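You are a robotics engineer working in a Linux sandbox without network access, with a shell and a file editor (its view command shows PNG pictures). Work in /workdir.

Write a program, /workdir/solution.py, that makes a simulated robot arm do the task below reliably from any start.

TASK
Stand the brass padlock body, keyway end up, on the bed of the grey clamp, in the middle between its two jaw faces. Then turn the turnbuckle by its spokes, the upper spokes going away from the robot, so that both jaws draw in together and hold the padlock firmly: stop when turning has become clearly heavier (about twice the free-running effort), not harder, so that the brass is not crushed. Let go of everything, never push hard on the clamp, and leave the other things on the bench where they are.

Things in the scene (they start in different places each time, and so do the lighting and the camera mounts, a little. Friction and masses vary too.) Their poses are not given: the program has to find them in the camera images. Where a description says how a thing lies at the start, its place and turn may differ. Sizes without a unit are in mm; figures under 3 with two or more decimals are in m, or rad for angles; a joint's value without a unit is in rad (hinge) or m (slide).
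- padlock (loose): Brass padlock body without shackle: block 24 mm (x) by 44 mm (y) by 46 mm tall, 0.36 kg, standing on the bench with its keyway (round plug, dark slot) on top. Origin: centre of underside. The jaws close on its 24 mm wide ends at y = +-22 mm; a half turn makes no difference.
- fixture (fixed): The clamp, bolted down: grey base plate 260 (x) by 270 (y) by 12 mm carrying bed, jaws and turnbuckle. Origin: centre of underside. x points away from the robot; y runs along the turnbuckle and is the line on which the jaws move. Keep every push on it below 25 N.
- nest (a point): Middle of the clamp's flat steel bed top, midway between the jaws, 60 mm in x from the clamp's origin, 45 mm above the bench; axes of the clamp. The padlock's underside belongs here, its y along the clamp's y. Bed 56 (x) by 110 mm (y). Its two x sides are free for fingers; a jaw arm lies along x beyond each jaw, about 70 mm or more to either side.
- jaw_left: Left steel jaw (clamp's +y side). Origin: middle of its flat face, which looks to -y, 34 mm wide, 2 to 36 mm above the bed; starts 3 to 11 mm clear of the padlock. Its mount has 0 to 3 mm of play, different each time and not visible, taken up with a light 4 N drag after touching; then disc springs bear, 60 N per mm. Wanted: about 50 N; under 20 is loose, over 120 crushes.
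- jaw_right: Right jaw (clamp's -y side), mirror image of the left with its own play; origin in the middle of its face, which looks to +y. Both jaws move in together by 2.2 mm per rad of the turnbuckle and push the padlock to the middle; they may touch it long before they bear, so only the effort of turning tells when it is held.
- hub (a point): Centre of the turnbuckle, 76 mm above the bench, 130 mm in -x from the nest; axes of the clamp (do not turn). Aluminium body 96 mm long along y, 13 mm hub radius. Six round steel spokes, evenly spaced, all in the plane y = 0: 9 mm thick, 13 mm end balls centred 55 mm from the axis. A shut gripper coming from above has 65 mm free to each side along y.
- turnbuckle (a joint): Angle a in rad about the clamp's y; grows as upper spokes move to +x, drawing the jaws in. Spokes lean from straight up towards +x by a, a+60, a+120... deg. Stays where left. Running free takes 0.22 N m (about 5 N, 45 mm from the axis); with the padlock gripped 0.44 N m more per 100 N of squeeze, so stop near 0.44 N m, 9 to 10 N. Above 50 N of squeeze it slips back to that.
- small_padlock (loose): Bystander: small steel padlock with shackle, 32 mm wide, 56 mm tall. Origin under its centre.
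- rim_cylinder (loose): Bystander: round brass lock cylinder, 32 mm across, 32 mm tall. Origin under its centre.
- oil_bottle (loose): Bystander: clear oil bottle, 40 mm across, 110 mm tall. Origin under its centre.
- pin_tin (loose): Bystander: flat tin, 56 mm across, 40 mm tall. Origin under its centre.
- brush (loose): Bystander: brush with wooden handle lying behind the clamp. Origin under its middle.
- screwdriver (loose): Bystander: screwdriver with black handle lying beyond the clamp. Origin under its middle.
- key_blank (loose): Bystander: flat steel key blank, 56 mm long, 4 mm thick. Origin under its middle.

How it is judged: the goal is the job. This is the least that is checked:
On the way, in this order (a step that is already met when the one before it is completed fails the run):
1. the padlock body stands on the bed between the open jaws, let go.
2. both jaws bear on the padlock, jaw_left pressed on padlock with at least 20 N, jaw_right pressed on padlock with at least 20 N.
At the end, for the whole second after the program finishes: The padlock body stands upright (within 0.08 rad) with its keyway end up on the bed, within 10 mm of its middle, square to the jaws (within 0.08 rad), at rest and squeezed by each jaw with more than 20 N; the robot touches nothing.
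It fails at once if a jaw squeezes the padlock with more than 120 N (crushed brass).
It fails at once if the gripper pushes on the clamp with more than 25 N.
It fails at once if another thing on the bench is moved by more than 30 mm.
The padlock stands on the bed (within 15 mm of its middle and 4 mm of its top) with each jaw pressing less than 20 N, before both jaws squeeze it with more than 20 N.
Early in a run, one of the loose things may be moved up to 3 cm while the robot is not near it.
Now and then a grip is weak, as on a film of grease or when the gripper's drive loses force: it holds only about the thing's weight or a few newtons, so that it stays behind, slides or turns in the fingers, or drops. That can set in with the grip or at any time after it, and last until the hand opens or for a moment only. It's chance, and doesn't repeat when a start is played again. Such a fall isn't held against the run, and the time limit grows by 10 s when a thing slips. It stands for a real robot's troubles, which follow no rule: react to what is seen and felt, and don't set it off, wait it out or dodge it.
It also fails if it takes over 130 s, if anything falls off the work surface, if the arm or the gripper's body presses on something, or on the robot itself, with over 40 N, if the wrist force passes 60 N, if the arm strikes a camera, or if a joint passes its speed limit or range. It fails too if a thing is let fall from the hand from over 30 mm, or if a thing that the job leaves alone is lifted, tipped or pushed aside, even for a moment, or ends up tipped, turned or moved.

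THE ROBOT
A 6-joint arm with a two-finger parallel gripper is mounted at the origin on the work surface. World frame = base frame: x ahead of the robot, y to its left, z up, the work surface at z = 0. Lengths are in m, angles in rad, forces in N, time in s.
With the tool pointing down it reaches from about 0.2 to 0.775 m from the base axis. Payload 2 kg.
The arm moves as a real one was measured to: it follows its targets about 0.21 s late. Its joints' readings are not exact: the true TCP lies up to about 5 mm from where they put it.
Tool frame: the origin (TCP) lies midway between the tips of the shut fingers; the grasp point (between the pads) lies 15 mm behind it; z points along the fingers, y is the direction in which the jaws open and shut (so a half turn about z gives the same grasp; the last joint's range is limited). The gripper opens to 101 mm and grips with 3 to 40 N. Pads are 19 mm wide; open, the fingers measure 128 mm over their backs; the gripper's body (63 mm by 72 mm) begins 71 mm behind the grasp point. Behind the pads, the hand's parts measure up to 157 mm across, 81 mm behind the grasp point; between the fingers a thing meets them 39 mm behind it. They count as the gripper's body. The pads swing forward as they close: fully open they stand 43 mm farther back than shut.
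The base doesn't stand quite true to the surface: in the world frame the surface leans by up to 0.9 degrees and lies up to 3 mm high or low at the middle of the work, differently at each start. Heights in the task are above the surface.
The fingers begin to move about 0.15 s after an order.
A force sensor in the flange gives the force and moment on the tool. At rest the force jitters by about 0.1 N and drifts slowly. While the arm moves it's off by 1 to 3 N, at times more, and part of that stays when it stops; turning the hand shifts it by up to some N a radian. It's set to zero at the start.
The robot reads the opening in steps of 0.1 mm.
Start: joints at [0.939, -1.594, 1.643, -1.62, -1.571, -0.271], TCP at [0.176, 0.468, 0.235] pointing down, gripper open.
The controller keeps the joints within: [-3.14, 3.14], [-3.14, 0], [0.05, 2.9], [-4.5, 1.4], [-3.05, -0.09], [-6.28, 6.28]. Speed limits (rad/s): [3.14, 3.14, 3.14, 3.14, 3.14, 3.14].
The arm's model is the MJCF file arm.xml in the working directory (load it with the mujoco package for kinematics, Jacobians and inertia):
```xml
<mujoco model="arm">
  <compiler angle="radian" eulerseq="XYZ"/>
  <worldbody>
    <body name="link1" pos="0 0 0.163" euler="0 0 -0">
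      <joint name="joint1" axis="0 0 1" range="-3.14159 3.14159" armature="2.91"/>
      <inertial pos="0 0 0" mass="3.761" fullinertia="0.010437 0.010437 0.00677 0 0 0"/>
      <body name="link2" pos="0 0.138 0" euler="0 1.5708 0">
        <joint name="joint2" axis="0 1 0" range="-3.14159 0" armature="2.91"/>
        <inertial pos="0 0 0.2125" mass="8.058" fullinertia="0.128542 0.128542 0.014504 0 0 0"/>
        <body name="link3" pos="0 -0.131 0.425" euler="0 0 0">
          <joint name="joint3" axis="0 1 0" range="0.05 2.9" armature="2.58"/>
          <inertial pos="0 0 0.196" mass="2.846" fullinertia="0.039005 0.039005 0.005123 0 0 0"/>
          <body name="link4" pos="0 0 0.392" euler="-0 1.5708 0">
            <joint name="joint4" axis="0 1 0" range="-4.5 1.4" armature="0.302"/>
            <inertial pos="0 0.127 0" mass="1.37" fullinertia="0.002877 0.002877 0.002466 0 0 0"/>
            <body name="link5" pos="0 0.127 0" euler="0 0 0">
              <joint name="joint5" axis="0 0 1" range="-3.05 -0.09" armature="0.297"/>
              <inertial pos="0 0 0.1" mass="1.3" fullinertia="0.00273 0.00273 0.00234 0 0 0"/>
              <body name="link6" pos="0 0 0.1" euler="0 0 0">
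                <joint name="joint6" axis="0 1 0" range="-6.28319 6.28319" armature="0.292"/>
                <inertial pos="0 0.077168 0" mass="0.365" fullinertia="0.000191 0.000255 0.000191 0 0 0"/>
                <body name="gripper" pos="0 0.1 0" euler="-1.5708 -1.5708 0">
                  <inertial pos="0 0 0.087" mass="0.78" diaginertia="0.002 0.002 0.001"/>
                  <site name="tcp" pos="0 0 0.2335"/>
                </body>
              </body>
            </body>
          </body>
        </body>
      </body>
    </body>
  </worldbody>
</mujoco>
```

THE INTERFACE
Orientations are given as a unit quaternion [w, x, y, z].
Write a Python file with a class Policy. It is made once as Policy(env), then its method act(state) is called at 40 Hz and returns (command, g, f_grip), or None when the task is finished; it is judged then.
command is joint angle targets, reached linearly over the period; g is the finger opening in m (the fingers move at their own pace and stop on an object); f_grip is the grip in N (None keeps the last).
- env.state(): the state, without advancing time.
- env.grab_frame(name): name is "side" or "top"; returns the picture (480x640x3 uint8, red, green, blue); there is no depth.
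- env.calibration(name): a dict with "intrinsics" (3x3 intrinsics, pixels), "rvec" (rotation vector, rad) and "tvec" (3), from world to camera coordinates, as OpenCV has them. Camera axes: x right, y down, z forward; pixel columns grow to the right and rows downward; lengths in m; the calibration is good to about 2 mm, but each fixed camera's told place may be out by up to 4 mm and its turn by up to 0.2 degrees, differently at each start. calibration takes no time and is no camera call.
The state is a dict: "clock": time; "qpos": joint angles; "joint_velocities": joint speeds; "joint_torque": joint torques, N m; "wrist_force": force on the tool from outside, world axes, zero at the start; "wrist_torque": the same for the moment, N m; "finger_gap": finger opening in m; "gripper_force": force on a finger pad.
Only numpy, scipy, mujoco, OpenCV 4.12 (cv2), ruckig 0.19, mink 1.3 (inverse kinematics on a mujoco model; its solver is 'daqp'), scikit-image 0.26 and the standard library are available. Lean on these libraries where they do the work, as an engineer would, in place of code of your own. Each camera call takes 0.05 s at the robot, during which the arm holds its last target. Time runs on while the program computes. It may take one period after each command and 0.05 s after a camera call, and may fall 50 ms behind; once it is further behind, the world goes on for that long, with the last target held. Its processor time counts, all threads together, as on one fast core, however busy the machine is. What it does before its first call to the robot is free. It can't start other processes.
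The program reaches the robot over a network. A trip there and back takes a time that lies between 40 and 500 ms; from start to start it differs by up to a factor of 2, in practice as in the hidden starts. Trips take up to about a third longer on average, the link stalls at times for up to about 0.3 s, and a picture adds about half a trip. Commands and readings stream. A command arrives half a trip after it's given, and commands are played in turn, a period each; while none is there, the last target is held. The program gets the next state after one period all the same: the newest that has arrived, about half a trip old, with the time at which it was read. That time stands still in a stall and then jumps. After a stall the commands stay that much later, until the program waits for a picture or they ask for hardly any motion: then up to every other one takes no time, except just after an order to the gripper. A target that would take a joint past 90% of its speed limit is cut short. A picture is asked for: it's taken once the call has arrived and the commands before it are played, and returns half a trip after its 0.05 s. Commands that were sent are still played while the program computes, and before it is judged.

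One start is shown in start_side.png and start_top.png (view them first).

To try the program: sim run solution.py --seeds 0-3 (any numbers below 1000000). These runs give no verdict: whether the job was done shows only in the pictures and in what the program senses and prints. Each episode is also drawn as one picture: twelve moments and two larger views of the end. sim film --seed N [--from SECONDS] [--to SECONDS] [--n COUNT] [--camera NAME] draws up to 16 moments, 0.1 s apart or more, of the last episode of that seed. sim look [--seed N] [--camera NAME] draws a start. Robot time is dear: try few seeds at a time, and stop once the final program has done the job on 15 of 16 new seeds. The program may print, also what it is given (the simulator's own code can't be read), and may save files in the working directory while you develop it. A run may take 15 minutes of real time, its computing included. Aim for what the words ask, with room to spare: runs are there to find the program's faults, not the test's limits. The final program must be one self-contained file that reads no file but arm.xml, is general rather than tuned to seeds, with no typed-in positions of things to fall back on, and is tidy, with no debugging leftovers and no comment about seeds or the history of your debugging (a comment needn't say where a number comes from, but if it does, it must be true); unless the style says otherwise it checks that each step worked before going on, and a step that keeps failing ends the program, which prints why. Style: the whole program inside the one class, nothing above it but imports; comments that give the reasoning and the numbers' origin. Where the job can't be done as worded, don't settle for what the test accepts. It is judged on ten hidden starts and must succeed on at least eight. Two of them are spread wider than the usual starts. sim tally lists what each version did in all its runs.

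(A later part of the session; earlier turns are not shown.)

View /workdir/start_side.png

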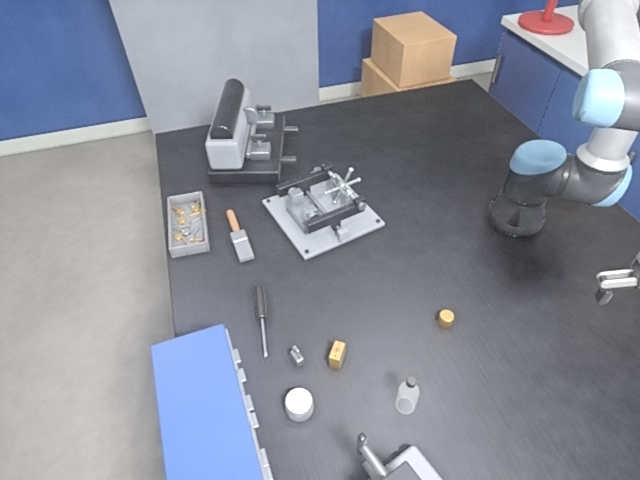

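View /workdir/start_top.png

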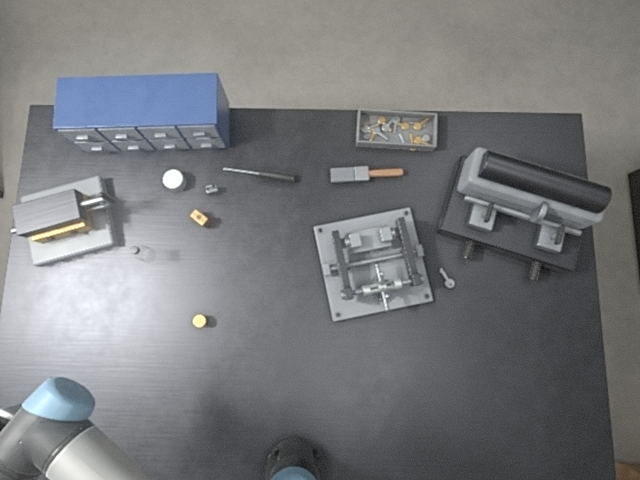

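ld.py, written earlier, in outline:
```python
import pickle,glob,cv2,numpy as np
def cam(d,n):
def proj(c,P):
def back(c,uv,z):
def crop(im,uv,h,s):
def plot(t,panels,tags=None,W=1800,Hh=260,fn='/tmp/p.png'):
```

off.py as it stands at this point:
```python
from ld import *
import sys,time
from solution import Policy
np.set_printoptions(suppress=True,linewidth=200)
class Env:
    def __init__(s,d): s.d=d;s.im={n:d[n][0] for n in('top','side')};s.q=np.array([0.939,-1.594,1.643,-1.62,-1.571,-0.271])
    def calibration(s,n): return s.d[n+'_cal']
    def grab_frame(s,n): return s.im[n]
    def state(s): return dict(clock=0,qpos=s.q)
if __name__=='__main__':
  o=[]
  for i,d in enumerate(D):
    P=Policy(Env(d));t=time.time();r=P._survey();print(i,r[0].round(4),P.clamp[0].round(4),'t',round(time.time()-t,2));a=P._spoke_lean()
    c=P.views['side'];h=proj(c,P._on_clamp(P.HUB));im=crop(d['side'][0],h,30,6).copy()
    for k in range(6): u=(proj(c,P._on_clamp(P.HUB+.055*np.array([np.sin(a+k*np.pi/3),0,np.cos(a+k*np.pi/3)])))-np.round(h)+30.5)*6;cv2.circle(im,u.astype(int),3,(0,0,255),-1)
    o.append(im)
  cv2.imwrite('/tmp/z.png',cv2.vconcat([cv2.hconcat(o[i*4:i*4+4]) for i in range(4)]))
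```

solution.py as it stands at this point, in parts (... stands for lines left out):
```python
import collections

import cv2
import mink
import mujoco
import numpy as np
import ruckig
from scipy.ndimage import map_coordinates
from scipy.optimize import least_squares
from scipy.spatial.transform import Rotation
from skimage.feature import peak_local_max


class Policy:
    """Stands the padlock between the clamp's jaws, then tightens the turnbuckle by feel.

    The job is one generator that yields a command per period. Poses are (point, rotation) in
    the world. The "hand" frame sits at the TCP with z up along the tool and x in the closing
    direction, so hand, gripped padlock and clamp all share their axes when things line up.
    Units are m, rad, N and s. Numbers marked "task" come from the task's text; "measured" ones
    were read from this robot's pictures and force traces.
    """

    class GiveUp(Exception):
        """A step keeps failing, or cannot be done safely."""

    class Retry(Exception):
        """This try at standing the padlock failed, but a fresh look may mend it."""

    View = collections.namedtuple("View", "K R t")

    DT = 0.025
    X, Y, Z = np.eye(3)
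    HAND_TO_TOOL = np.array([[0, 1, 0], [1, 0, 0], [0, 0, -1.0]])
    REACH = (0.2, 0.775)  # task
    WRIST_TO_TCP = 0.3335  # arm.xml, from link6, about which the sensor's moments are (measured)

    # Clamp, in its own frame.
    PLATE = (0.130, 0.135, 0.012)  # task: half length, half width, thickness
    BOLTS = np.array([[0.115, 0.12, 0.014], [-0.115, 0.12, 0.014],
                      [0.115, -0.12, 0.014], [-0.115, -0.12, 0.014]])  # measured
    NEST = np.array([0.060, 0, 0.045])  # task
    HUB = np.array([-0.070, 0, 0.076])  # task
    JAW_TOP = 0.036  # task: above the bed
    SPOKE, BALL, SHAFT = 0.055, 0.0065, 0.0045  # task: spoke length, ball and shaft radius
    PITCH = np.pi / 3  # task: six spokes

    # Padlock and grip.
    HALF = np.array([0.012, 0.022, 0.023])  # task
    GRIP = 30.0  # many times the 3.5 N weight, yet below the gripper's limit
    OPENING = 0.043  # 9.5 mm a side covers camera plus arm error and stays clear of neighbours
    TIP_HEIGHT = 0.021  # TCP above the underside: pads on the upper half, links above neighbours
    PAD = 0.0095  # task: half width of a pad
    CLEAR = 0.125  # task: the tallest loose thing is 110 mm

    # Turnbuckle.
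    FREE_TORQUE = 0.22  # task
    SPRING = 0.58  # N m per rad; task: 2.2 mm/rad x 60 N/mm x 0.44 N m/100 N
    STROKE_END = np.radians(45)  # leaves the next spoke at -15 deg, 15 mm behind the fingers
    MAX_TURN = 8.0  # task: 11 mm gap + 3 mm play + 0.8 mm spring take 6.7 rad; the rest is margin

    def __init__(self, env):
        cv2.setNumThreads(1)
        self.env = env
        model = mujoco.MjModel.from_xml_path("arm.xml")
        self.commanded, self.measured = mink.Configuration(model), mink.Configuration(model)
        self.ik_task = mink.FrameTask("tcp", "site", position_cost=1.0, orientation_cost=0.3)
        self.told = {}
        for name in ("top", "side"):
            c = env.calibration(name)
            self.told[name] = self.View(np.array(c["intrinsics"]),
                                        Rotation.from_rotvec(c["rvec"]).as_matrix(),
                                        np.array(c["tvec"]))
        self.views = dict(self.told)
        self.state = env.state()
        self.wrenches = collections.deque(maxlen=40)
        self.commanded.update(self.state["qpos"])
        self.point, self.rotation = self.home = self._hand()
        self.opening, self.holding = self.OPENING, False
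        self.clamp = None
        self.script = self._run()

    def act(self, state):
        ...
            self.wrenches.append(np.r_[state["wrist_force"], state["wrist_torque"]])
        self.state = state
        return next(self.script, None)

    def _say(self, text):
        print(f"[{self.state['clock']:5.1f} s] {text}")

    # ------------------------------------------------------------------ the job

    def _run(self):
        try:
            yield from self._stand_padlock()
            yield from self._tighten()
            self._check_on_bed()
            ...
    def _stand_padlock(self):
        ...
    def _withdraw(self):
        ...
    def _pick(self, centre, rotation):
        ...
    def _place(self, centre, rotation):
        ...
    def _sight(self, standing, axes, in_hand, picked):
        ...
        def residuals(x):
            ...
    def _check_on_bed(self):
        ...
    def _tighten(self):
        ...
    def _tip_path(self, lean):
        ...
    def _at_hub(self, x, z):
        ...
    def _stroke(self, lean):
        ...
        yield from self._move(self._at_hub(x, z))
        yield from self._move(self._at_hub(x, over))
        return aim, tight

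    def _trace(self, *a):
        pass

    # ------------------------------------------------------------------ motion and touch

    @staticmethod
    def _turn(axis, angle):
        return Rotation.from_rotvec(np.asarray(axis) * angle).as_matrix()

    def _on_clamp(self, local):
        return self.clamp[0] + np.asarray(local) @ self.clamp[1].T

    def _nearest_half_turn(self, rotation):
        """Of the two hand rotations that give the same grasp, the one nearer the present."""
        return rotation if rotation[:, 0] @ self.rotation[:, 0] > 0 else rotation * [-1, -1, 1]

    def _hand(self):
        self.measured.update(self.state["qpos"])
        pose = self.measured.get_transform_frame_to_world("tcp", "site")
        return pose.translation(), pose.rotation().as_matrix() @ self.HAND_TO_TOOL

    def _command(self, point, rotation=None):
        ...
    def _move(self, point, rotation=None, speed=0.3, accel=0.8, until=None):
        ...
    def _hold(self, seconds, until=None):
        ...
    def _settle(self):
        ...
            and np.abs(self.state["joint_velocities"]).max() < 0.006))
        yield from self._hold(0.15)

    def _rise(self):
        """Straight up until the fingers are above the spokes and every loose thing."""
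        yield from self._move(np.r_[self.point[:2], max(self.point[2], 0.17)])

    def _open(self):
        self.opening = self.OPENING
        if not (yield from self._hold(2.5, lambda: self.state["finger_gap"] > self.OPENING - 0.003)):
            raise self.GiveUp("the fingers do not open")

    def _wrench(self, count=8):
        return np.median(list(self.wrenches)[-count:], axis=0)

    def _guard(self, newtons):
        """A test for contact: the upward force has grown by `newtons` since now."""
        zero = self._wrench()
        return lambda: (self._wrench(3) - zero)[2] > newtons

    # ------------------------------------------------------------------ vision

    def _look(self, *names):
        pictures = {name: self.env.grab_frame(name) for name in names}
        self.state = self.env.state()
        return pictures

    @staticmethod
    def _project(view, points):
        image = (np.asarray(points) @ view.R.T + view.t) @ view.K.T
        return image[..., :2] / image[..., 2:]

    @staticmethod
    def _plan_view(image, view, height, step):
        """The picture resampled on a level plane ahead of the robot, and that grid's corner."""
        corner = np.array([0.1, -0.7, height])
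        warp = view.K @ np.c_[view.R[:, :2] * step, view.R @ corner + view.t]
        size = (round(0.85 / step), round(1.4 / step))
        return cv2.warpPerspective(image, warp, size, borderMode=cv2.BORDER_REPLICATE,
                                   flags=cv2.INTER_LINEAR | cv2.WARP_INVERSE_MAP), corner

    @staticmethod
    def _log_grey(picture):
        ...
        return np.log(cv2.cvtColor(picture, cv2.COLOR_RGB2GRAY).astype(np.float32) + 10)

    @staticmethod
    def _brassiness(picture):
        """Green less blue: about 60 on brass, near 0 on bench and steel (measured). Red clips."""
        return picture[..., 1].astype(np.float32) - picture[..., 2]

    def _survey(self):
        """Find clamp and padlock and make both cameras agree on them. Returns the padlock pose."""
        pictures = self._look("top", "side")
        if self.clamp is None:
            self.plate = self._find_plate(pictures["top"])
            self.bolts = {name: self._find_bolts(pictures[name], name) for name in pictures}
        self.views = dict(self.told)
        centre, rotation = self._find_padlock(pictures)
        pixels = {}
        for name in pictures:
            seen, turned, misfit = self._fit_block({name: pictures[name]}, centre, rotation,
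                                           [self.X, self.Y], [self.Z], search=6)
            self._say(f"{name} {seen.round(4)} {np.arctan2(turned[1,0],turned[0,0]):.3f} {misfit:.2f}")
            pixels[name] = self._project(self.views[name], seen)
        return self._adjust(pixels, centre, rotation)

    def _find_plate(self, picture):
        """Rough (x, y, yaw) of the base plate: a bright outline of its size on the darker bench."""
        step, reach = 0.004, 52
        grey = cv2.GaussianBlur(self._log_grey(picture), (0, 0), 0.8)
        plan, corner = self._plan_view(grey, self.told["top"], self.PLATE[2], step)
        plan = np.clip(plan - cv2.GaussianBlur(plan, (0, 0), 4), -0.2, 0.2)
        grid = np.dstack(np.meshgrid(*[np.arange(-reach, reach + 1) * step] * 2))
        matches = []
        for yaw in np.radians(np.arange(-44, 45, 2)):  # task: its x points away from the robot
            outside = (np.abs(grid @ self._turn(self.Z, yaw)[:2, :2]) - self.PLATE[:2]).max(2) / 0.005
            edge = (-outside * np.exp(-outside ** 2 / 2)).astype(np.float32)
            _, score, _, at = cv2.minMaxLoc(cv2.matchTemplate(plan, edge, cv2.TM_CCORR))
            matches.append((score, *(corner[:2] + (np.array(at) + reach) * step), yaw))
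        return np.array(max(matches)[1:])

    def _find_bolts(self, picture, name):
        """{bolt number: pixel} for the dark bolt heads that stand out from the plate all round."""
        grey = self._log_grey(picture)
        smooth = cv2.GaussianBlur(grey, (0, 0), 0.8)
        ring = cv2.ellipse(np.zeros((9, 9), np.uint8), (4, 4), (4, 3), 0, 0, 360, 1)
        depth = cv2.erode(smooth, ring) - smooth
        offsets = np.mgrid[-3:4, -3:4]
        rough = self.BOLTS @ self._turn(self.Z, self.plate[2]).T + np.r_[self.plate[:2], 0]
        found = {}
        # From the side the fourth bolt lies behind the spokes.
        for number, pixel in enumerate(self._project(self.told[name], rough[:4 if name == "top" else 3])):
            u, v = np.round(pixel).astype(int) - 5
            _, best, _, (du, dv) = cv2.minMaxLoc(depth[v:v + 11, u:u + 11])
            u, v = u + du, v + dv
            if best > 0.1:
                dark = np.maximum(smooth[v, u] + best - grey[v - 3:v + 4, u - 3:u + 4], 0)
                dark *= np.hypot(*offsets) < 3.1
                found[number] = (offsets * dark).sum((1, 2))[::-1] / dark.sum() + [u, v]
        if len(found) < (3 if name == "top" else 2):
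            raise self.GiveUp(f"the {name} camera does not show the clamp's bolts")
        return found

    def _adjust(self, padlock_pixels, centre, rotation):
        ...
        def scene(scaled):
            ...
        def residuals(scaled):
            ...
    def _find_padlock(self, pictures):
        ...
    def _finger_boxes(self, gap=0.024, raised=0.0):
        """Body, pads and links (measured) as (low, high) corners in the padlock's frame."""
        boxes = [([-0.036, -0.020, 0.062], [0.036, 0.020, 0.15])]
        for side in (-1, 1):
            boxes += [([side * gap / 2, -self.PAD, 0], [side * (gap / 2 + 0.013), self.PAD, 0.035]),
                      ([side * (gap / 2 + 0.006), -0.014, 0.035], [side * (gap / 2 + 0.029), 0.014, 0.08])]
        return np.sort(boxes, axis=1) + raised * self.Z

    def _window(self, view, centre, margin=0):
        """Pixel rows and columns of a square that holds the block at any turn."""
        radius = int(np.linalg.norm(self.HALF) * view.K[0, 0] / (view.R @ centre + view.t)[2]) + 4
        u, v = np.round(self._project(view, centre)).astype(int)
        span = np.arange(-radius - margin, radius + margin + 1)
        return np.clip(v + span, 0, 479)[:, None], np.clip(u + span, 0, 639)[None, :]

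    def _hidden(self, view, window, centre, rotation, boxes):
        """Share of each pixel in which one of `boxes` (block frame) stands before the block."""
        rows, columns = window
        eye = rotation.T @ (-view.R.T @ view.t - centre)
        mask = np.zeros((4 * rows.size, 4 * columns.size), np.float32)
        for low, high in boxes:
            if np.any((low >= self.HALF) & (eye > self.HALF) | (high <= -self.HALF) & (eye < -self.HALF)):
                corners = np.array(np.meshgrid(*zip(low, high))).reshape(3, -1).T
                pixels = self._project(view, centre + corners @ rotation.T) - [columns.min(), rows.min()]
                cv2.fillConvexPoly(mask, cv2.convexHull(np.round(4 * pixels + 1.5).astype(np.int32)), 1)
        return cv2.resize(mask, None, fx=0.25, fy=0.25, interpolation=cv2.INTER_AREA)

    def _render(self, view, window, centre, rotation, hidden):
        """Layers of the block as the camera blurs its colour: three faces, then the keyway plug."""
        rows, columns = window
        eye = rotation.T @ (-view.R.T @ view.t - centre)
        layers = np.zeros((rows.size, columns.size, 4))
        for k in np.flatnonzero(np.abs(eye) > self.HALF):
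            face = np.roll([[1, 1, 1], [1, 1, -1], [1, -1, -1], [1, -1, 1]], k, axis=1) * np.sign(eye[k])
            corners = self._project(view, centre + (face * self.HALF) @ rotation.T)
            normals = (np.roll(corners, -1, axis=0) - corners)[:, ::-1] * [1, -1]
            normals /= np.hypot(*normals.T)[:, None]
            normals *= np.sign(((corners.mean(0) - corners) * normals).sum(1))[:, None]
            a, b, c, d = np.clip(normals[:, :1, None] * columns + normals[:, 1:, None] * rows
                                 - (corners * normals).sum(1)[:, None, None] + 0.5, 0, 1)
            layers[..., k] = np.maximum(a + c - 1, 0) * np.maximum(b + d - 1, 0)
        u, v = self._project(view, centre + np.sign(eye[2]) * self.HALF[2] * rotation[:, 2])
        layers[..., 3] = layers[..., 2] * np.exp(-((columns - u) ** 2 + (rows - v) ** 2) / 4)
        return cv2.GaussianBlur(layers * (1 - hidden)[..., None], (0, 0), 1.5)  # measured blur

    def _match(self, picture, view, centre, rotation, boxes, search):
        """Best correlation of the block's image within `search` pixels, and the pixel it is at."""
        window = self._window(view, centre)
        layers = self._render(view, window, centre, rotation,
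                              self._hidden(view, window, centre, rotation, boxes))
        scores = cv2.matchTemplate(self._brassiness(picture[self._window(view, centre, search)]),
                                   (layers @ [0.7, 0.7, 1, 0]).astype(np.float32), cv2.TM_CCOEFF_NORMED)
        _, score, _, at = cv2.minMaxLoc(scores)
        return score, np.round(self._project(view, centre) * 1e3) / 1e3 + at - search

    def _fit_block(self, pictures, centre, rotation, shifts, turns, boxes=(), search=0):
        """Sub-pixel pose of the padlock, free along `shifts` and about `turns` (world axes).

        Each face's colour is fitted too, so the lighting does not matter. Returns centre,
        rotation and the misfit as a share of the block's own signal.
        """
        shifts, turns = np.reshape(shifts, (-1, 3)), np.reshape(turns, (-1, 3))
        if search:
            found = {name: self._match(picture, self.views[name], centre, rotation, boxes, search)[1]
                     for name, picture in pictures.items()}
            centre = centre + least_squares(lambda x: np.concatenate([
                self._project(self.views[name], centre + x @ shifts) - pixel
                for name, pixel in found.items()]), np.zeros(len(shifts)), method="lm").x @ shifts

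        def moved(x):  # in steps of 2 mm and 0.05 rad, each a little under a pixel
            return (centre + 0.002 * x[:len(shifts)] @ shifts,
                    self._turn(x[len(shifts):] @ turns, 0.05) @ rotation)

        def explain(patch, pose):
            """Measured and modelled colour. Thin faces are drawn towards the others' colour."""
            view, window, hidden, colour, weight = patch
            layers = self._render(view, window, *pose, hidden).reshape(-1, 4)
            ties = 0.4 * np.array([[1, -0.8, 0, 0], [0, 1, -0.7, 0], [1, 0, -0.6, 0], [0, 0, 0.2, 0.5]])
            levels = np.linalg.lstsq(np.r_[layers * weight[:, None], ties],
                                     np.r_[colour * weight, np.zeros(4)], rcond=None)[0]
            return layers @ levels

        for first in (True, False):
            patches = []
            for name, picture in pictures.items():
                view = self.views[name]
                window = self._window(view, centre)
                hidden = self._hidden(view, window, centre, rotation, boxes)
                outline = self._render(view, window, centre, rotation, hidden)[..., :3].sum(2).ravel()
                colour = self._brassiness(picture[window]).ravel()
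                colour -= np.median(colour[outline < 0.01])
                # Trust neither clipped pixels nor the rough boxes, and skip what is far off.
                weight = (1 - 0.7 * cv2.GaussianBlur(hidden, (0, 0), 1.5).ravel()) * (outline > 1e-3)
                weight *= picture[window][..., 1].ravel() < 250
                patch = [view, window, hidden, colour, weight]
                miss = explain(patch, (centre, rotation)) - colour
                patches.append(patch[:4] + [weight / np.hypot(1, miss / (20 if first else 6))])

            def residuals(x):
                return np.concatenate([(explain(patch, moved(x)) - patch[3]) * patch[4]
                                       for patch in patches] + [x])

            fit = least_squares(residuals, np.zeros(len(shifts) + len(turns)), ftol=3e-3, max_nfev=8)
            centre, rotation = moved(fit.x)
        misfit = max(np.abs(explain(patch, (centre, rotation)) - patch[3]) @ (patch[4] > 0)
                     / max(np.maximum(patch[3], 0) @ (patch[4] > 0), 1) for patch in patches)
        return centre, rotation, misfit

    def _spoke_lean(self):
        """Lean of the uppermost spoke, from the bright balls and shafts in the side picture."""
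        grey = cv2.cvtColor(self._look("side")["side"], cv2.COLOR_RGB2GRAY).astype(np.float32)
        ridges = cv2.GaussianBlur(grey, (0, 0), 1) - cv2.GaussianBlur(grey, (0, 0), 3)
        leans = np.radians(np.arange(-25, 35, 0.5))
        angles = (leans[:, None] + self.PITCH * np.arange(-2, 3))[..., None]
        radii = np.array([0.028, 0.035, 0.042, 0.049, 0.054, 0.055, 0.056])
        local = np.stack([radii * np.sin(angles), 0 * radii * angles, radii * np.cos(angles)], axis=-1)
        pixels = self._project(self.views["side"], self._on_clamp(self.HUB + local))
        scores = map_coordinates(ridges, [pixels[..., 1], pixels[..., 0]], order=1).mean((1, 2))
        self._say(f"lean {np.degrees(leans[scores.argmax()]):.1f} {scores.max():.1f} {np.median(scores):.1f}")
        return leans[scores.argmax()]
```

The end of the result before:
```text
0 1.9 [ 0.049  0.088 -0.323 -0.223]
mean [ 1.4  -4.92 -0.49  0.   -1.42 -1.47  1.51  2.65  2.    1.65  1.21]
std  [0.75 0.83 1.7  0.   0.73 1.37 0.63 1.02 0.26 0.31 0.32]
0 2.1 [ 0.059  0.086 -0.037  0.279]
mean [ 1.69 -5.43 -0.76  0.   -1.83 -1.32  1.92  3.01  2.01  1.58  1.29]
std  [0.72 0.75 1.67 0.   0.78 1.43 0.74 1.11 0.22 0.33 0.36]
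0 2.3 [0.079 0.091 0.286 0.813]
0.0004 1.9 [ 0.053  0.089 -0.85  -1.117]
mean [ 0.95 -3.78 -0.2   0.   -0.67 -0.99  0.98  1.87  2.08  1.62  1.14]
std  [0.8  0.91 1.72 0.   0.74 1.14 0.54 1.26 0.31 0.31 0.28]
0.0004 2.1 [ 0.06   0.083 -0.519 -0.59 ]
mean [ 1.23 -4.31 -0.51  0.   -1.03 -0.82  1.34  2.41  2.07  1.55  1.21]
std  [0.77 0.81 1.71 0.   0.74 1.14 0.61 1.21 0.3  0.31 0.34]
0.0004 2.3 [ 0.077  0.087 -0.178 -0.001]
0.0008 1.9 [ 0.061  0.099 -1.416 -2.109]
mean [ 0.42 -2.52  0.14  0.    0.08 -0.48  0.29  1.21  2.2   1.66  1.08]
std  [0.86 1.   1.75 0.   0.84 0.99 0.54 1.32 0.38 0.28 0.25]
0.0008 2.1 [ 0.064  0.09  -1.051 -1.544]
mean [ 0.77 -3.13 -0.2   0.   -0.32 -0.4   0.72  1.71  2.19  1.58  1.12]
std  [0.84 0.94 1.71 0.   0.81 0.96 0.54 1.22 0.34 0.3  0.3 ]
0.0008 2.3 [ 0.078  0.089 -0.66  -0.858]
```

```bash
cd /workdir; cat > t7.py <<'E'
from ld import *
import sys
np.set_printoptions(suppress=True,linewidth=200,precision=3)
for key in sys.argv[1:] or '5238 7915 8715 5024 8398 2945 8828 2059 4582 0256 4101 3544'.split():
  tr=[l for l in load(key) if l[0]=='tr'];c=lambda i:np.array([l[i] for l in tr]);now,e,p,M=c(2),c(4),c(5),c(7)
  k=np.cumsum(np.r_[0,np.diff(now)<-.3]);m=((k==1)|(k==2))&(e>.1)
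  b=np.arange(-.2,.75,.06)
  y=np.linalg.lstsq(np.c_[p[m]],M[m,2]+.0095*M[m,0]/.33*-1,rcond=None)[0]
  print(key,'contact %.2f'%now[(k==2)&(e>.1)][0],'dy %.1f'%(y[0]*1e3),np.array([np.median(e[m&(abs(now-x)<.03)]) for x in b]))
E
python t7.py
```

```text
5238 contact -0.27 dy -0.2 [0.231 0.234 0.228 0.232 0.233 0.234 0.185 0.192 0.232 0.243 0.248 0.248 0.255 0.244 0.258 0.26 ]
7915 contact -0.27 dy -1.8 [0.238 0.236 0.235 0.232 0.233 0.234 0.18  0.188 0.192 0.227 0.24  0.237 0.244 0.233 0.253 0.246]
8715 contact -0.28 dy 0.7 [0.241 0.241 0.239 0.236 0.238 0.238 0.185 0.192 0.22  0.234 0.232 0.233 0.235 0.226 0.239 0.237]
5024 contact -0.30 dy 0.9 [0.245 0.243 0.242 0.24  0.238 0.238 0.185 0.185 0.199 0.22  0.223 0.226 0.218 0.234 0.224 0.225]
8398 contact -0.27 dy 2.9 [0.243 0.245 0.244 0.236 0.235 0.236 0.183 0.194 0.235 0.242 0.241 0.236 0.242 0.243 0.239 0.234]
2945 contact -0.36 dy -3.2 [0.237 0.238 0.239 0.237 0.24  0.241 0.188 0.191 0.189 0.19  0.188 0.196 0.192 0.214 0.216 0.218]
8828 contact -0.37 dy -4.3 [0.256 0.26  0.25  0.25  0.247 0.248 0.19  0.191 0.19  0.186 0.186 0.185 0.183 0.186 0.201 0.19 ]
2059 contact -0.33 dy -2.0 [0.238 0.237 0.239 0.239 0.237 0.24  0.185 0.188 0.19  0.192 0.211 0.221 0.238 0.237 0.235 0.243]
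4582 contact -0.30 dy 3.2 [0.233 0.238 0.237 0.235 0.236 0.236 0.184 0.186 0.193 0.216 0.227 0.225 0.227 0.231 0.234 0.239]
0256 contact -0.30 dy 0.5 [0.242 0.236 0.239 0.237 0.237 0.236 0.183 0.184 0.194 0.22  0.229 0.223 0.222 0.229 0.224 0.232]
4101 contact -0.22 dy 1.1 [0.242 0.235 0.231 0.235 0.233 0.233 0.188 0.243 0.247 0.25  0.253 0.256 0.255 0.252 0.256 0.259]
3544 contact -0.31 dy 3.6 [0.235 0.24  0.239 0.237 0.236 0.234 0.183 0.186 0.187 0.205 0.227 0.235 0.231 0.23  0.23  0.236]
```

```bash
cd /workdir; cp solution.py v_old.py; python - <<'E'
old=open('v_old.py').read()
def part(a,b): return old[old.index(a):old.index(b)]
head='''import collections

import cv2
import mink
import mujoco
import numpy as np
import ruckig
from scipy.ndimage import map_coordinates
from scipy.optimize import least_squares
from scipy.spatial.transform import Rotation
from skimage.feature import peak_local_max


class Policy:
    """Stands the padlock between the clamp's jaws, then tightens the turnbuckle by feel.

    The job is one generator that yields a command per period. Poses are (point, rotation) in
    the world; the padlock's point is its centre. The "hand" frame sits at the TCP with z up the
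    tool and x in the closing direction, so hand, gripped padlock and clamp share their axes when
    all is lined up. Units are m, rad, N and s. Numbers marked "task" come from the task's text,
    those marked "measured" were read from this robot's pictures and force traces.
    """

    class GiveUp(Exception):
        """A step keeps failing, or cannot be done safely."""

    class Retry(Exception):
        """This try at standing the padlock failed, but a fresh look may mend it."""

    View = collections.namedtuple("View", "K R t")
    Fit = collections.namedtuple("Fit", "centre rotation misfit keyway")

    DT = 0.025
    X, Y, Z = np.eye(3)
    HAND_TO_TOOL = np.array([[0, 1, 0], [1, 0, 0], [0, 0, -1.0]])
    REACH = (0.2, 0.775)  # task
    WRIST_TO_TCP = 0.3335  # arm.xml, from link6: the wrist moments refer to that point (measured)

    # The clamp, in its own frame.
    PLATE = np.array([0.130, 0.135, 0.012])  # task: half length, half width, thickness
    # Measured. The fourth bolt is left out: the spokes hide it from the side camera.
    BOLTS = np.array([[0.115, 0.12, 0.014], [-0.115, 0.12, 0.014], [0.115, -0.12, 0.014]])
    NEST = np.array([0.060, 0, 0.045])  # task
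    HUB = np.array([-0.070, 0, 0.076])  # task
    JAW_TOP = 0.036  # task: above the bed
    SPOKE, BALL, SHAFT = 0.055, 0.0065, 0.0045  # task: spoke length, ball and shaft radius
    PITCH = np.pi / 3  # task: six spokes

    # The padlock and the grip.
    HALF = np.array([0.012, 0.022, 0.023])  # task
    GRIP = 30.0  # many times the 3.5 N weight
    OPENING = 0.043  # 9.5 mm a side covers camera plus arm error, yet keeps clear of neighbours
    TIP_HEIGHT = 0.021  # TCP above the underside: pads on the upper half, links above neighbours
    PAD = 0.0095  # task: half the width of a pad
    CARRY = 0.125  # height of the underside; task: the tallest loose thing is 110 mm
    # The arm gives way by 0.1 mm per N and stops about 0.5 s after a touch (measured), so every
    # mm/s adds 5 N to the push. That sets the speeds at which contact is expected or possible.
    TOUCH_SPEED, WARY_SPEED = 0.0025, 0.004

    # The turnbuckle.
    TIGHT = 0.44  # N m; task: twice the free-running torque, 50 N of squeeze
    SPRING = 0.58  # N m per rad; task: 2.2 mm/rad x 60 N/mm x 0.44 N m per 100 N
    EDGE_RADIUS = 0.044  # where the fingers' edge bears on a shaft: 6 mm short of the ball
    STROKE_END = np.radians(45)  # leaves the next spoke at -15 deg, 15 mm behind the fingers
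    # Task: gap, play and spring come to 3.8 to 14.8 mm, which is 1.7 to 6.7 rad; plus margin.
    TURN_RANGE = (1.2, 7.5)

'''
init=part("    def __init__","    # ------------------------------------------------------------------ the job").replace("        self.clamp = None\n","        self.clamp = None\n        self.arm_error = np.zeros(3)  # true less reckoned TCP near the clamp, as far as known\n")
job='''    # ------------------------------------------------------------------ standing the padlock

    def _run(self):
        try:
            yield from self._stand_padlock()
            yield from self._tighten()
            if not self._seen_on_bed():
                raise self.GiveUp("the clamp is tight, but the padlock does not look seated")
            self._say("done: the padlock is clamped")
        except self.GiveUp as why:
            self._say(f"giving up: {why}")
            self.holding = False
            yield from self._rise()

    def _stand_padlock(self):
        for _ in range(5):
            try:
                padlock = self._survey()
                if not self._is_seated(*padlock):
                    yield from self._pick(*padlock)
                    yield from self._place(padlock[0])
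                self.opening = 0.0
                yield from self._move(self._at_hub(-0.03, 0.085), self._nearest_half_turn(
                    self.clamp[1] @ self._turn(self.Z, np.pi / 2)))
                if not self._seen_on_bed():
                    raise self.Retry("the padlock is not seen standing between the jaws")
                self._say("the padlock stands on the bed")
                return
            except self.Retry as why:
                self._say(f"looking again: {why}")
                yield from self._release()
                yield from self._rise()
                yield from self._move(*self.home)  # from there both cameras see the whole bench
                yield from self._hold(0.2)
        raise self.GiveUp("five tries at standing the padlock on the bed failed")

    def _pick(self, centre, rotation):
        up = rotation[:, 2]
        grasp = centre + (self.TIP_HEIGHT - self.HALF[2]) * up
        yield from self._move(grasp + 0.13 * up, self._nearest_half_turn(rotation))
        yield from self._move(grasp + 0.08 * up)
        # Things may be shifted until the robot is near, so the last look is taken from here.
        yield from self._hold(0.1)
        fit = self._fit_block(self._look("side"), centre, rotation, rotation.T[:2], [],
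                              self._hand_boxes(self.OPENING, raised=0.085))
        if np.linalg.norm(fit.centre - centre) > 0.004 or fit.misfit > 0.35:
            raise self.Retry("the padlock is no longer where it was seen")

        # Creep while the open tips (5 mm short of the TCP) pass the top edge, give or take 6 mm.
        edge = centre + (self.HALF[2] - 0.005) * up
        yield from self._move(edge + 0.006 * up, speed=0.1)
        yield from self._settle()
        if (yield from self._lower(4.0, (edge - 0.006 * up, 1.5 * self.WARY_SPEED), (grasp, 0.02))):
            raise self.Retry("a finger met something on the way down")
        yield from self._settle()
        self.opening = 0.0
        if not (yield from self._hold(2.0, until=lambda: (
                abs(self.state["finger_gap"] - 2 * self.HALF[0]) < 0.002
                and self.state["gripper_force"] > self.GRIP / 2))):
            raise self.Retry("the fingers did not close firmly on the padlock's 24 mm")
        self.holding = True

    def _place(self, centre):
        """Carry the gripped padlock to the clamp, line it up by sight and lower it by feel."""
        picked_at = self.point, self.rotation
        tcp, hand = self._hand()
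        in_hand = hand.T @ (centre - tcp) * [0, 1, 1]  # closing has centred it along x
        yield from self._move(self.point + max(self.CARRY + self.HALF[2] - centre[2], 0.05) * self.Z)
        seat = yield from self._sight(in_hand)
        if seat is None:
            yield from self._put_back(*picked_at)
            raise self.Retry("the padlock has turned or is sliding in the fingers")

        sideways, up = self.clamp[1].T[1:]
        for sidestep in (0, 0.003, -0.003):
            goal = seat + sidestep * sideways
            yield from self._move(goal + (self.JAW_TOP + 0.004) * up, speed=0.02)
            yield from self._settle()
            yield from self._lower(2.0, (goal + (self.JAW_TOP - 0.004) * up, self.TOUCH_SPEED),
                                   (goal + 0.004 * up, self.WARY_SPEED),
                                   (goal - 0.007 * up, self.TOUCH_SPEED))
            if (self.point - seat) @ up < 0.025:
                yield from self._settle()
                yield from self._release()
                yield from self._move(self.point + 0.09 * up)
                return
            self._say("the padlock met the top of a jaw")
            yield from self._move(goal + (self.JAW_TOP + 0.004) * up)
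        yield from self._put_back(*picked_at)
        raise self.Retry("the padlock does not go between the jaws")

    def _sight(self, in_hand):
        """The TCP target that stands the padlock on the nest, or None if it has moved in the grip.

        Cameras and arm together err by more than the 3 mm between padlock and jaw. These errors
        cancel when the held padlock is located against the clamp in the same pictures.
        """
        forward, sideways, up = self.clamp[1].T
        upright = self._nearest_half_turn(self.clamp[1])
        standing = self._on_clamp(self.NEST + self.HALF[2] * self.Z)

        # Only the top camera tells the clamp's y from height, and an upright hand blocks its
        # view. So the hand leans to the right until the camera looks in past it, 27 deg off axis.
        sight = self._eye(self.views["top"]) - standing
        angle = np.clip(0.47 - np.arctan2(sight @ sideways, sight @ up), 0.2, 0.6)
        leaning = self._turn(forward, angle) @ upright
        yield from self._move(standing + (self.CARRY - self.NEST[2]) * up - leaning @ in_hand, leaning)
        yield from self._hold(0.35)
        pictures = self._look("top", "side")
        tcp, hand = self._hand()
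        fit = self._fit_block(pictures, tcp + hand @ in_hand, hand, np.eye(3), [hand[:, 0]],
                              self._hand_boxes(), search=10)
        swing = Rotation.from_matrix(hand.T @ fit.rotation).magnitude()
        if swing > 0.15 or fit.misfit > 0.4:  # a square grip reads up to 0.06 and 0.3 (measured)
            return None
        # This view reads 2.5 mm to the right of where the padlock then stands (measured).
        offset = hand.T @ (fit.centre + 0.0025 * sideways - tcp)

        # Upright and lower, the side camera refines x and height and shows any sliding since.
        yield from self._move(standing + (self.JAW_TOP + 0.012) * up - upright @ offset, upright)
        yield from self._hold(0.35)
        pictures = self._look("side")
        tcp, hand = self._hand()
        fit = self._fit_block(pictures, tcp + hand @ offset, hand, [forward, up], [],
                              self._hand_boxes(), search=8)
        if np.linalg.norm(fit.centre - tcp - hand @ offset) > 0.008 or fit.misfit > 0.4:
            return None
        self.arm_error = (fit.centre - tcp) @ forward * forward  # the pads centre it along x
        return standing - (fit.centre - tcp)

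    def _put_back(self, point, rotation):
        """Set the padlock down where it was picked; let go, it stands square again."""
        yield from self._rise()
        yield from self._move(np.r_[point[:2], self.point[2]], rotation)
        yield from self._move(point + 0.028 * self.Z)  # it can hang up to 25 mm lower than before
        yield from self._settle()
        yield from self._lower(2.0, (point - 0.002 * self.Z, self.WARY_SPEED))
        yield from self._settle()

    def _is_seated(self, centre, rotation):
        """On the bed between the jaws, which will centre it along y and square it."""
        origin, axes = self.clamp
        miss = axes.T @ (centre - origin) - self.NEST - self.HALF[2] * self.Z
        return (np.all(np.abs(miss) < [0.006, 0.012, 0.006])
                and abs(rotation[:, 0] @ axes[:, 1]) < 0.2)

    def _seen_on_bed(self):
        axes = self.clamp[1]
        left_jaw = np.array([[[-0.017, 0.029, -0.023], [0.017, 0.06, 0.013]]])  # at a middling gap
        fit = self._fit_block(self._look("side"), self._on_clamp(self.NEST + self.HALF[2] * self.Z),
                              axes, axes.T[:2], [axes[:, 2]], left_jaw, search=4)
        return fit.misfit < 0.35 and self._is_seated(fit.centre, fit.rotation)

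    # ------------------------------------------------------------------ tightening

    def _tighten(self):
        """Push one spoke after another with the side of the shut fingers until it goes heavily."""
        if not (yield from self._hold(2.0, until=lambda: self.state["finger_gap"] < 0.002)):
            raise self.GiveUp("the fingers do not shut")
        lean, effort, turned, misses = self._spoke_lean(), 0.0, 0.0, 0
        while turned < self.TURN_RANGE[1]:
            reached, effort = yield from self._stroke(lean, effort)
            if effort >= self.TIGHT:
                turned += reached - lean
                if turned < self.TURN_RANGE[0]:
                    raise self.GiveUp("the turnbuckle is blocked before the jaws can have closed")
                self._say(f"tight: {effort:.2f} N m after {turned:.1f} rad")
                yield from self._rise()
                return
            start, lean = lean, self._spoke_lean()
            ahead = (lean - reached + self.PITCH / 2) % self.PITCH - self.PITCH / 2
            if effort < 0.1 or abs(ahead) > 0.25:
                misses += 1
                self._say("the wheel did not follow the stroke")
                if misses == 3:
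                    raise self.GiveUp("three strokes failed to turn the turnbuckle")
                continue
            turned += reached + ahead - start
            # Tips that are too low take the spoke too far, and act at a shorter lever than
            # reckoned. Correcting most of that each time evens out the pictures' noise.
            low = ahead * self.EDGE_RADIUS / np.sin(self.STROKE_END)
            self.arm_error = self.arm_error - 0.7 * np.clip(low, -0.007, 0.007) * self.clamp[1][:, 2]
        raise self.GiveUp("the jaws should have closed, but turning never became heavier")

    def _stroke(self, lean, effort_before):
        """Push the spoke at `lean` forward. Returns the lean reached and the torque felt there."""
        over = self.SPOKE + self.BALL + 0.010
        aim = lean - 0.2  # enter 10 mm behind the spoke
        x, z = self._tip_path(aim)
        yield from self._move(self._at_hub(x, over))
        yield from self._move(self._at_hub(x, z), speed=0.08)
        yield from self._settle()
        zero = self._wrench()  # the sensor's zero shifts with every move
        efforts = collections.deque([0.0] * 10, maxlen=10)
        for _ in range(round(10 / self.DT)):
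            now, effort = self._feel_wheel(zero)
            efforts.append(effort)
            if np.mean(efforts) >= self.TIGHT or now > self.STROKE_END - 0.04:
                break
            # The readings are half a second old. So never aim further past them than the springs
            # could go without passing the stopping torque (plus 0.04 N m for the arm's give).
            # Until the spoke is reached, the last stroke's torque stands in for the felt one.
            load = effort if effort > 0.15 else effort_before
            limit = now + max(self.TIGHT + 0.04 - load, 0) / self.SPRING
            aim = max(aim, min(aim + 0.4 * self.DT, self.STROKE_END, limit))
            yield self._command(self._at_hub(*self._tip_path(aim)))
        x, z = self._tip_path(aim - 0.12)
        yield from self._move(self._at_hub(x, z))
        yield from self._move(self._at_hub(x, over))
        return aim, np.mean(efforts)

    def _tip_path(self, lean):
        """Where (x, z about the hub) the fingers' leading bottom edge is when pushing at `lean`.

        A spoke that leans back meets the flat side of the fingers with its ball. Friction there
        could jam the wheel, so the fingers rise faster than the ball's surface does (12 against
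        6.5 mm/rad about the ball's centre) and friction helps instead. A spoke that leans forward
        meets the edge with its shaft, where friction acts along the spoke and does no harm.
        """
        sin, cos = np.sin(lean), np.cos(lean)
        z = np.where(lean < 0, self.SPOKE * (cos - 1) + self.EDGE_RADIUS + 0.012 * lean,
                     self.EDGE_RADIUS * cos + self.SHAFT * sin)
        return np.minimum(self.SPOKE * sin - self.BALL, (z * sin - self.SHAFT) / cos), z

    def _at_hub(self, x, z):
        """TCP target that puts the shut fingers' leading bottom edge at (x, z) about the hub."""
        return self._on_clamp(self.HUB + [x - self.PAD, 0, z]) - self.arm_error

    def _feel_wheel(self, zero):
        """The lean that the fingers have reached, and the torque they put on the wheel."""
        axes = self.clamp[1]
        leans = np.linspace(-0.9, 0.9, 181)
        x = axes[:, 0] @ (self._hand()[0] - self._at_hub(0, 0))
        lean = np.interp(x, self._tip_path(leans)[0], leans)
        tip = self._tip_path(lean)[1]
        # The contact passes from ball to edge between these leans (measured).
        contact = tip + (self.SPOKE * np.cos(lean) - tip) * np.interp(lean, [0.2, 0.34], [1, 0])
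        force, moment = (self._wrench(5) - zero).reshape(2, 3) @ axes
        # The push is taken from the moment: with its long lever it is far steadier than the force.
        push = (moment[1] + self.PAD * force[2]) / (self.WRIST_TO_TCP + tip - contact)
        return lean, push * contact + force[2] * x

'''
motion=part("    # ------------------------------------------------------------------ motion and touch","    def _open(self)")+'''    def _release(self):
        self.holding, self.opening = False, self.OPENING
        if not (yield from self._hold(2.5, lambda: self.state["finger_gap"] > self.OPENING - 0.003)):
            raise self.GiveUp("the fingers do not open")

    def _wrench(self, count=8):
        return np.median(list(self.wrenches)[-count:], axis=0)

    def _lower(self, newtons, *legs):
        """Go down the (goal, speed) legs until the upward force grows by `newtons`; True if it did.

        The targets have run ahead by then, so they are taken back to where the touch was felt.
        """
        zero = self._wrench()
        for goal, speed in legs:
            if (yield from self._move(goal, speed=speed,
                                      until=lambda: (self._wrench(3) - zero)[2] > newtons)):
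                yield from self._move(np.r_[self.point[:2], self._hand()[0][2]], accel=2.0)
                return True
        return False

'''
vision=part("    # ------------------------------------------------------------------ vision","    def _survey")
vision=vision.replace('''    @staticmethod
    def _plan_view''','''    @staticmethod
    def _eye(view):
        return -view.R.T @ view.t

    @staticmethod
    def _sample(image, pixels):
        return map_coordinates(image, [pixels[..., 1], pixels[..., 0]], order=1)

    @staticmethod
    def _plan_view''')
vision+='''    def _survey(self):
        """The standing padlock's pose. The first survey also finds the clamp."""
        pictures = self._look("top", "side")
        fit = self._find_padlock(pictures["top"])
        if self.clamp is None:
            return self._adjust(pictures, fit)

        # It may have been dropped on the clamp: the side camera tells how far up the top
        # camera's line of sight it is.
        origin, axes = self.clamp
        ray = self._eye(self.views["top"]) - fit.centre
        ray /= ray @ axes[:, 2]
        on_bench = fit.centre - ((fit.centre - origin) @ axes[:, 2] - self.HALF[2]) * ray
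        height = max((0, self.PLATE[2], self.NEST[2], self.NEST[2] + self.JAW_TOP),
                     key=lambda height: self._match(pictures["side"], self.views["side"],
                                                    on_bench + height * ray, fit.rotation, (), 1)[0])
        fit = self._fit_block({"top": pictures["top"]}, on_bench + height * ray, fit.rotation,
                              axes.T[:2], [self.Z])
        return fit.centre, fit.rotation

    def _find_padlock(self, picture):
        """Of the brass patches within reach, the one that best fits the standing block."""
        step, view = 0.003, self.views["top"]
        plan, corner = self._plan_view(self._brassiness(picture), view, 0.035, step)
        turns = [self._turn(self.Z, yaw) for yaw in np.radians(np.arange(-90, 90, 15))]
        fits = []
        for row, column in peak_local_max(cv2.GaussianBlur(plan, (0, 0), 3), min_distance=8,
                                          threshold_abs=20, num_peaks=8):
            centre = np.r_[corner[:2] + step * np.array([column, row]), self.HALF[2]]
            if self.REACH[0] < np.hypot(*centre[:2]) < self.REACH[1]:
                rotation = max(turns, key=lambda turn: self._match(picture, view, centre, turn, (), 2)[0])
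                fits.append(self._fit_block({"top": picture}, centre, rotation, [self.X, self.Y],
                                            [self.Z], search=2))
        fit = min(fits, key=lambda fit: fit.misfit, default=None)
        if fit is None or fit.misfit > 0.25:  # measured: the padlock 0.1, the brass cylinder 0.35
            raise self.GiveUp("no standing padlock is in sight")
        return fit

'''
vision+=part("    def _find_plate","    def _find_bolts")+'''    def _find_edges(self, picture, origin, axes):
        """Marks (clamp point, pixel, direction measured in) on the plate's edges, seen from above.

        The edges are used here because the bolts' shadows shift them by 1.5 mm (measured).
        """
        grey, view = cv2.cvtColor(picture, cv2.COLOR_RGB2GRAY).astype(np.float32), self.told["top"]
        across, marks = np.arange(-0.011, 0.011, 0.00025), []
        for normal in (self.X, -self.X, self.Y, -self.Y):
            along = np.cross(self.Z, normal)
            for middle in (-0.08, 0.08):  # blocks and spokes cross the middle of the edges
                point = normal * self.PLATE + middle * along + self.PLATE[2] * self.Z
                strip = (point + across[:, None, None] * normal
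                         + np.linspace(-0.04, 0.04, 40)[:, None] * along)
                profile = self._sample(grey, self._project(view, origin + strip @ axes.T)).mean(1)
                fall = profile[:-8] - profile[8:]
                if fall.max() > 8:
                    near = np.abs(np.arange(len(fall)) - fall.argmax()) < 12
                    shift = np.average(across[4:-4], weights=np.maximum(fall - fall.max() / 2, 0) * near)
                    # The bright plate looks 0.5 mm larger all round than it is (measured).
                    pixel, outer = self._project(view, origin + (
                        point + np.outer([shift - 0.0005, shift + 0.001], normal)) @ axes.T)
                    marks.append((point, pixel, (outer - pixel) / np.linalg.norm(outer - pixel)))
        if len(marks) < 7:
            raise self.GiveUp("the top camera does not show the clamp's plate")
        return marks

    def _find_bolts(self, picture, origin, axes):
        """Marks on the bolt heads, seen from the side: spots darker than a whole ring round them."""
        grey = self._log_grey(picture)
        smooth = cv2.GaussianBlur(grey, (0, 0), 0.8)
        ring = cv2.ellipse(np.zeros((9, 9), np.uint8), (4, 4), (4, 3), 0, 0, 360, 1)
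        depth = cv2.erode(smooth, ring) - smooth
        offsets, marks = np.mgrid[-3:4, -3:4], []
        for bolt, rough in zip(self.BOLTS, self._project(self.told["side"], origin + self.BOLTS @ axes.T)):
            u, v = np.round(rough).astype(int) - 6
            _, best, _, (du, dv) = cv2.minMaxLoc(depth[v:v + 13, u:u + 13])
            u, v = u + du, v + dv
            if best > 0.1:
                dark = np.maximum(smooth[v, u] + best - grey[v - 3:v + 4, u - 3:u + 4], 0)
                dark *= np.hypot(*offsets) < 3.1
                pixel = (offsets * dark).sum((1, 2))[::-1] / dark.sum() + [u, v]
                marks += [(bolt, pixel, direction) for direction in np.eye(2)]
        if not marks:
            raise self.GiveUp("the side camera does not show the clamp's bolts")
        return marks

    def _adjust(self, pictures, padlock):
        """Likeliest camera errors, bench plane, clamp and padlock place, all in one fit.

        Keeps the clamp and the corrected cameras, which then agree, and returns the padlock's pose.
        """
        plate = self._find_plate(pictures["top"])
        rough = np.r_[plate[:2], 0], self._turn(self.Z, plate[2])
        marks = {"top": self._find_edges(pictures["top"], *rough),
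                 "side": self._find_bolts(pictures["side"], *rough)}
        marks = {name: [np.array(column) for column in zip(*rows)] for name, rows in marks.items()}
        side = self._fit_block({"side": pictures["side"]}, padlock.centre, padlock.rotation,
                               [self.X, self.Y], [], search=7)
        seen = {name: self._project(self.told[name], fit.centre)
                for name, fit in (("top", padlock), ("side", side))}
        # Spreads are about half the task's limits: 4 mm and 0.2 deg for each camera, 3 mm and
        # 0.9 deg for the bench. Clamp (x, y, yaw) and padlock (x, y) are as good as free.
        spread = np.r_[([0.002] * 3 + [0.0015] * 3) * 2, 0.0017, 0.007, 0.007, [0.1] * 5]
        middle = (padlock.centre[:2] + plate[:2]) / 2

        def scene(scaled):
            x = scaled * spread
            views = {}
            for (name, told), (shift, turn) in zip(self.told.items(), x[:12].reshape(2, 2, 3)):
                turn = self._turn(turn, 1)
                views[name] = self.View(told.K, turn @ told.R, turn @ told.t + shift)
            tilt = self._turn([x[14], -x[13], 0], 1)
            places = np.array([plate[:2] + x[15:17], padlock.centre[:2] + x[18:20]])
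            origin, foot = np.c_[places, x[12] + (places - middle) @ x[13:15]]
            return (views, (origin, tilt @ self._turn(self.Z, plate[2] + x[17])),
                    (foot + self.HALF[2] * tilt[:, 2], tilt @ padlock.rotation))

        def residuals(scaled):
            views, (origin, axes), (centre, _) = scene(scaled)
            misses = []
            for name, view in views.items():
                points, pixels, directions = marks[name]
                misses += [((self._project(view, origin + points @ axes.T) - pixels) * directions).sum(1),
                           self._project(view, centre) - seen[name]]
            # A find is good to about 0.3 pixel; arcsinh plays down a false one.
            return np.r_[scaled, 2 * np.arcsinh(np.concatenate(misses) / 0.6)]

        fit = least_squares(residuals, np.zeros(len(spread)), method="lm", ftol=1e-4)
        self.views, self.clamp, pose = scene(fit.x)
        return pose

    def _spoke_lean(self):
        """Lean of the spoke to push next, from the bright balls and shafts in the side picture."""
        leans = np.radians(np.arange(-25, 35, 0.5))
        angles = (leans[:, None] + self.PITCH * np.arange(-2, 3))[..., None]
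        radii = np.array([0.028, 0.035, 0.042, 0.049, 0.054, 0.055, 0.056])
        local = np.stack([radii * np.sin(angles), 0 * radii * angles, radii * np.cos(angles)], axis=-1)
        pixels = self._project(self.views["side"], self._on_clamp(self.HUB + local))
        for _ in range(3):
            grey = cv2.cvtColor(self._look("side")["side"], cv2.COLOR_RGB2GRAY).astype(np.float32)
            ridges = cv2.GaussianBlur(grey, (0, 0), 1) - cv2.GaussianBlur(grey, (0, 0), 3)
            scores = self._sample(ridges, pixels).mean((1, 2))
            if scores.max() - np.median(scores) > 8:  # measured: 24 or more
                return leans[scores.argmax()]
        raise self.GiveUp("the side camera does not show the spokes")

    # ------------------------------------------------------------------ fitting the block

    def _hand_boxes(self, gap=0.024, raised=0.0):
        """Body, pads and links (measured) as (low, high) corners in the padlock's frame."""
        boxes = [([-0.036, -0.020, 0.062], [0.036, 0.020, 0.15])]
        for side in (-1, 1):
            pad = side * gap / 2
            boxes += [([pad, -self.PAD, 0], [pad + side * 0.013, self.PAD, 0.035]),
                      ([pad + side * 0.006, -0.014, 0.035], [pad + side * 0.029, 0.014, 0.08])]
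        return np.sort(boxes, axis=1) + raised * self.Z

'''
blk=part("    def _window","    def _spoke_lean")
blk=blk.replace("(-view.R.T @ view.t - centre)","(self._eye(view) - centre)")
blk=blk.replace("""            corners = self._project(view, centre + (face * self.HALF) @ rotation.T)""","""            # Its rounded edges make the block look a little smaller than it is (measured).
            corners = self._project(view, centre + (face * (self.HALF - 0.0008)) @ rotation.T)""")
blk=blk.replace("(0, 0), 1.5)  # measured blur","(0, 0), 1.9)  # measured blur")
blk=blk.replace("np.round(self._project(view, centre) * 1e3) / 1e3 + at - search","self._project(view, centre) + at - search")
blk=blk.replace("[0, 0, 0.2, 0.5]]","[0, 0, 0, 0.2]]").replace("return layers @ levels","return layers @ levels, levels")
blk=blk.replace("explain(patch, (centre, rotation)) -","explain(patch, (centre, rotation))[0] -").replace("explain(patch, moved(x)) -","explain(patch, moved(x))[0] -")
blk=blk.replace("        return centre, rotation, misfit\n","        levels = explain(patches[0], (centre, rotation))[1]\n        return self.Fit(centre, rotation, misfit, -levels[3] / max(levels[2], 1))\n")
open('solution.py','w').write(head+init+job+motion+vision+blk.rstrip()+"\n")
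E
cat > off2.py <<'E'
from off import *
class P2(Policy):
    def _fit_block(s,p,*a,**k):
        r=super()._fit_block(p,*a,**k);s.l.append((list(p)[0],round(float(r.misfit),2),round(float(r.keyway),2)));return r
for i,d in enumerate(D):
    P=P2(Env(d));P.l=[];t=time.time();r=P._survey();t=time.time()-t;l=P.l[:];r2=P._survey();print(i,r[0].round(4),((r2[0]-r[0])*1e3).round(1),P.clamp[0].round(4),round(t,2),round(np.degrees(P._spoke_lean())),l)
E
OPENBLAS_NUM_THREADS=1 python off2.py
```

```text
0 [0.5128 0.3964 0.0272] [0.6 0.2 0. ] [ 0.5469 -0.0664 -0.0019] 0.25 18 [('top', 0.37, -3.84), ('top', 0.06, 0.94), ('side', 0.09, 0.99)]
1 [0.4804 0.3223 0.0231] [-0.   0.4  0. ] [ 0.6262 -0.0083 -0.0026] 0.25 24 [('top', 0.32, -3.72), ('top', 0.09, 0.83), ('side', 0.08, 0.79)]
2 [0.4796 0.2925 0.0248] [-0.1  0.4  0. ] [ 0.4462 -0.2431 -0.0028] 0.23 28 [('top', 0.33, -3.59), ('top', 0.07, 0.85), ('side', 0.08, 0.92)]
3 [0.5437 0.1632 0.0225] [ 0.2 -0.   0. ] [ 0.4998 -0.1473 -0.0016] 0.23 32 [('top', 0.34, -4.32), ('top', 0.05, 0.67), ('side', 0.11, 0.84)]
4 [0.4489 0.2558 0.024 ] [0.1 1.1 0. ] [ 0.5439  0.0311 -0.0011] 0.26 -1 [('top', 0.29, -3.02), ('top', 0.06, 0.75), ('side', 0.12, 0.76)]
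5 [0.4463 0.3651 0.0249] [ 0.7 -0.1 -0. ] [ 0.5472 -0.0516 -0.0015] 0.24 8 [('top', 0.33, -4.31), ('top', 0.06, 0.86), ('side', 0.08, 0.96)]
6 [0.533  0.2003 0.0235] [ 0.8 -0.3 -0. ] [ 0.5416 -0.038   0.0006] 0.28 -9 [('top', 0.32, -4.11), ('top', 0.04, 0.74), ('top', 0.38, 0.64), ('side', 0.09, 0.92)]
7 [0.3766 0.3078 0.0251] [0.5 0.1 0. ] [ 0.6465 -0.096  -0.0002] 0.24 -18 [('top', 0.38, -4.35), ('top', 0.07, 0.9), ('side', 0.18, 1.02)]
8 [0.4953 0.3436 0.0239] [ 0.2 -0.1 -0. ] [ 0.5402 -0.1489 -0.0001] 0.25 30 [('top', 0.29, -3.27), ('top', 0.07, 0.69), ('side', 0.16, 0.96)]
9 [0.553  0.2502 0.0237] [ 0.7  0.  -0. ] [ 0.6396 -0.0902 -0.0017] 0.26 24 [('top', 0.27, -3.07), ('top', 0.05, 0.79), ('side', 0.08, 0.84)]
10 [0.5045 0.2645 0.0215] [-0.3  0.3 -0. ] [ 0.6103 -0.0894 -0.0001] 0.23 30 [('top', 0.32, -4.38), ('top', 0.05, 0.76), ('side', 0.08, 0.88)]
11 [0.4917 0.2194 0.0244] [ 0.6  0.3 -0. ] [ 0.5465 -0.112  -0.0023] 0.21 10 [('top', 0.28, -3.33), ('top', 0.06, 0.83), ('side', 0.07, 0.85)]
12 [0.5378 0.2679 0.0227] [ 1.2 -0.5  0. ] [ 0.5447 -0.0398  0.0008] 0.27 -16 [('top', 0.29, -3.53), ('top', 0.07, 0.69), ('side', 0.09, 0.8)]
13 [0.4739 0.365  0.0251] [0.2 0.4 0. ] [ 0.5843  0.0356 -0.0009] 0.26 7 [('top', 0.31, -3.85), ('top', 0.06, 0.99), ('side', 0.08, 1.17)]
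14 [0.4644 0.3086 0.0222] [-0.2  0.1 -0. ] [ 0.6146 -0.0061  0.0003] 0.27 20 [('top', 0.31, -3.32), ('top', 0.06, 0.89), ('side', 0.1, 0.83)]
15 [0.4714 0.1223 0.0223] [ 0.5 -0.2 -0. ] [ 0.6485 -0.0537 -0.0024] 0.26 -14 [('top', 0.28, -3.04), ('top', 0.04, 0.84), ('side', 0.09, 0.69)]
```

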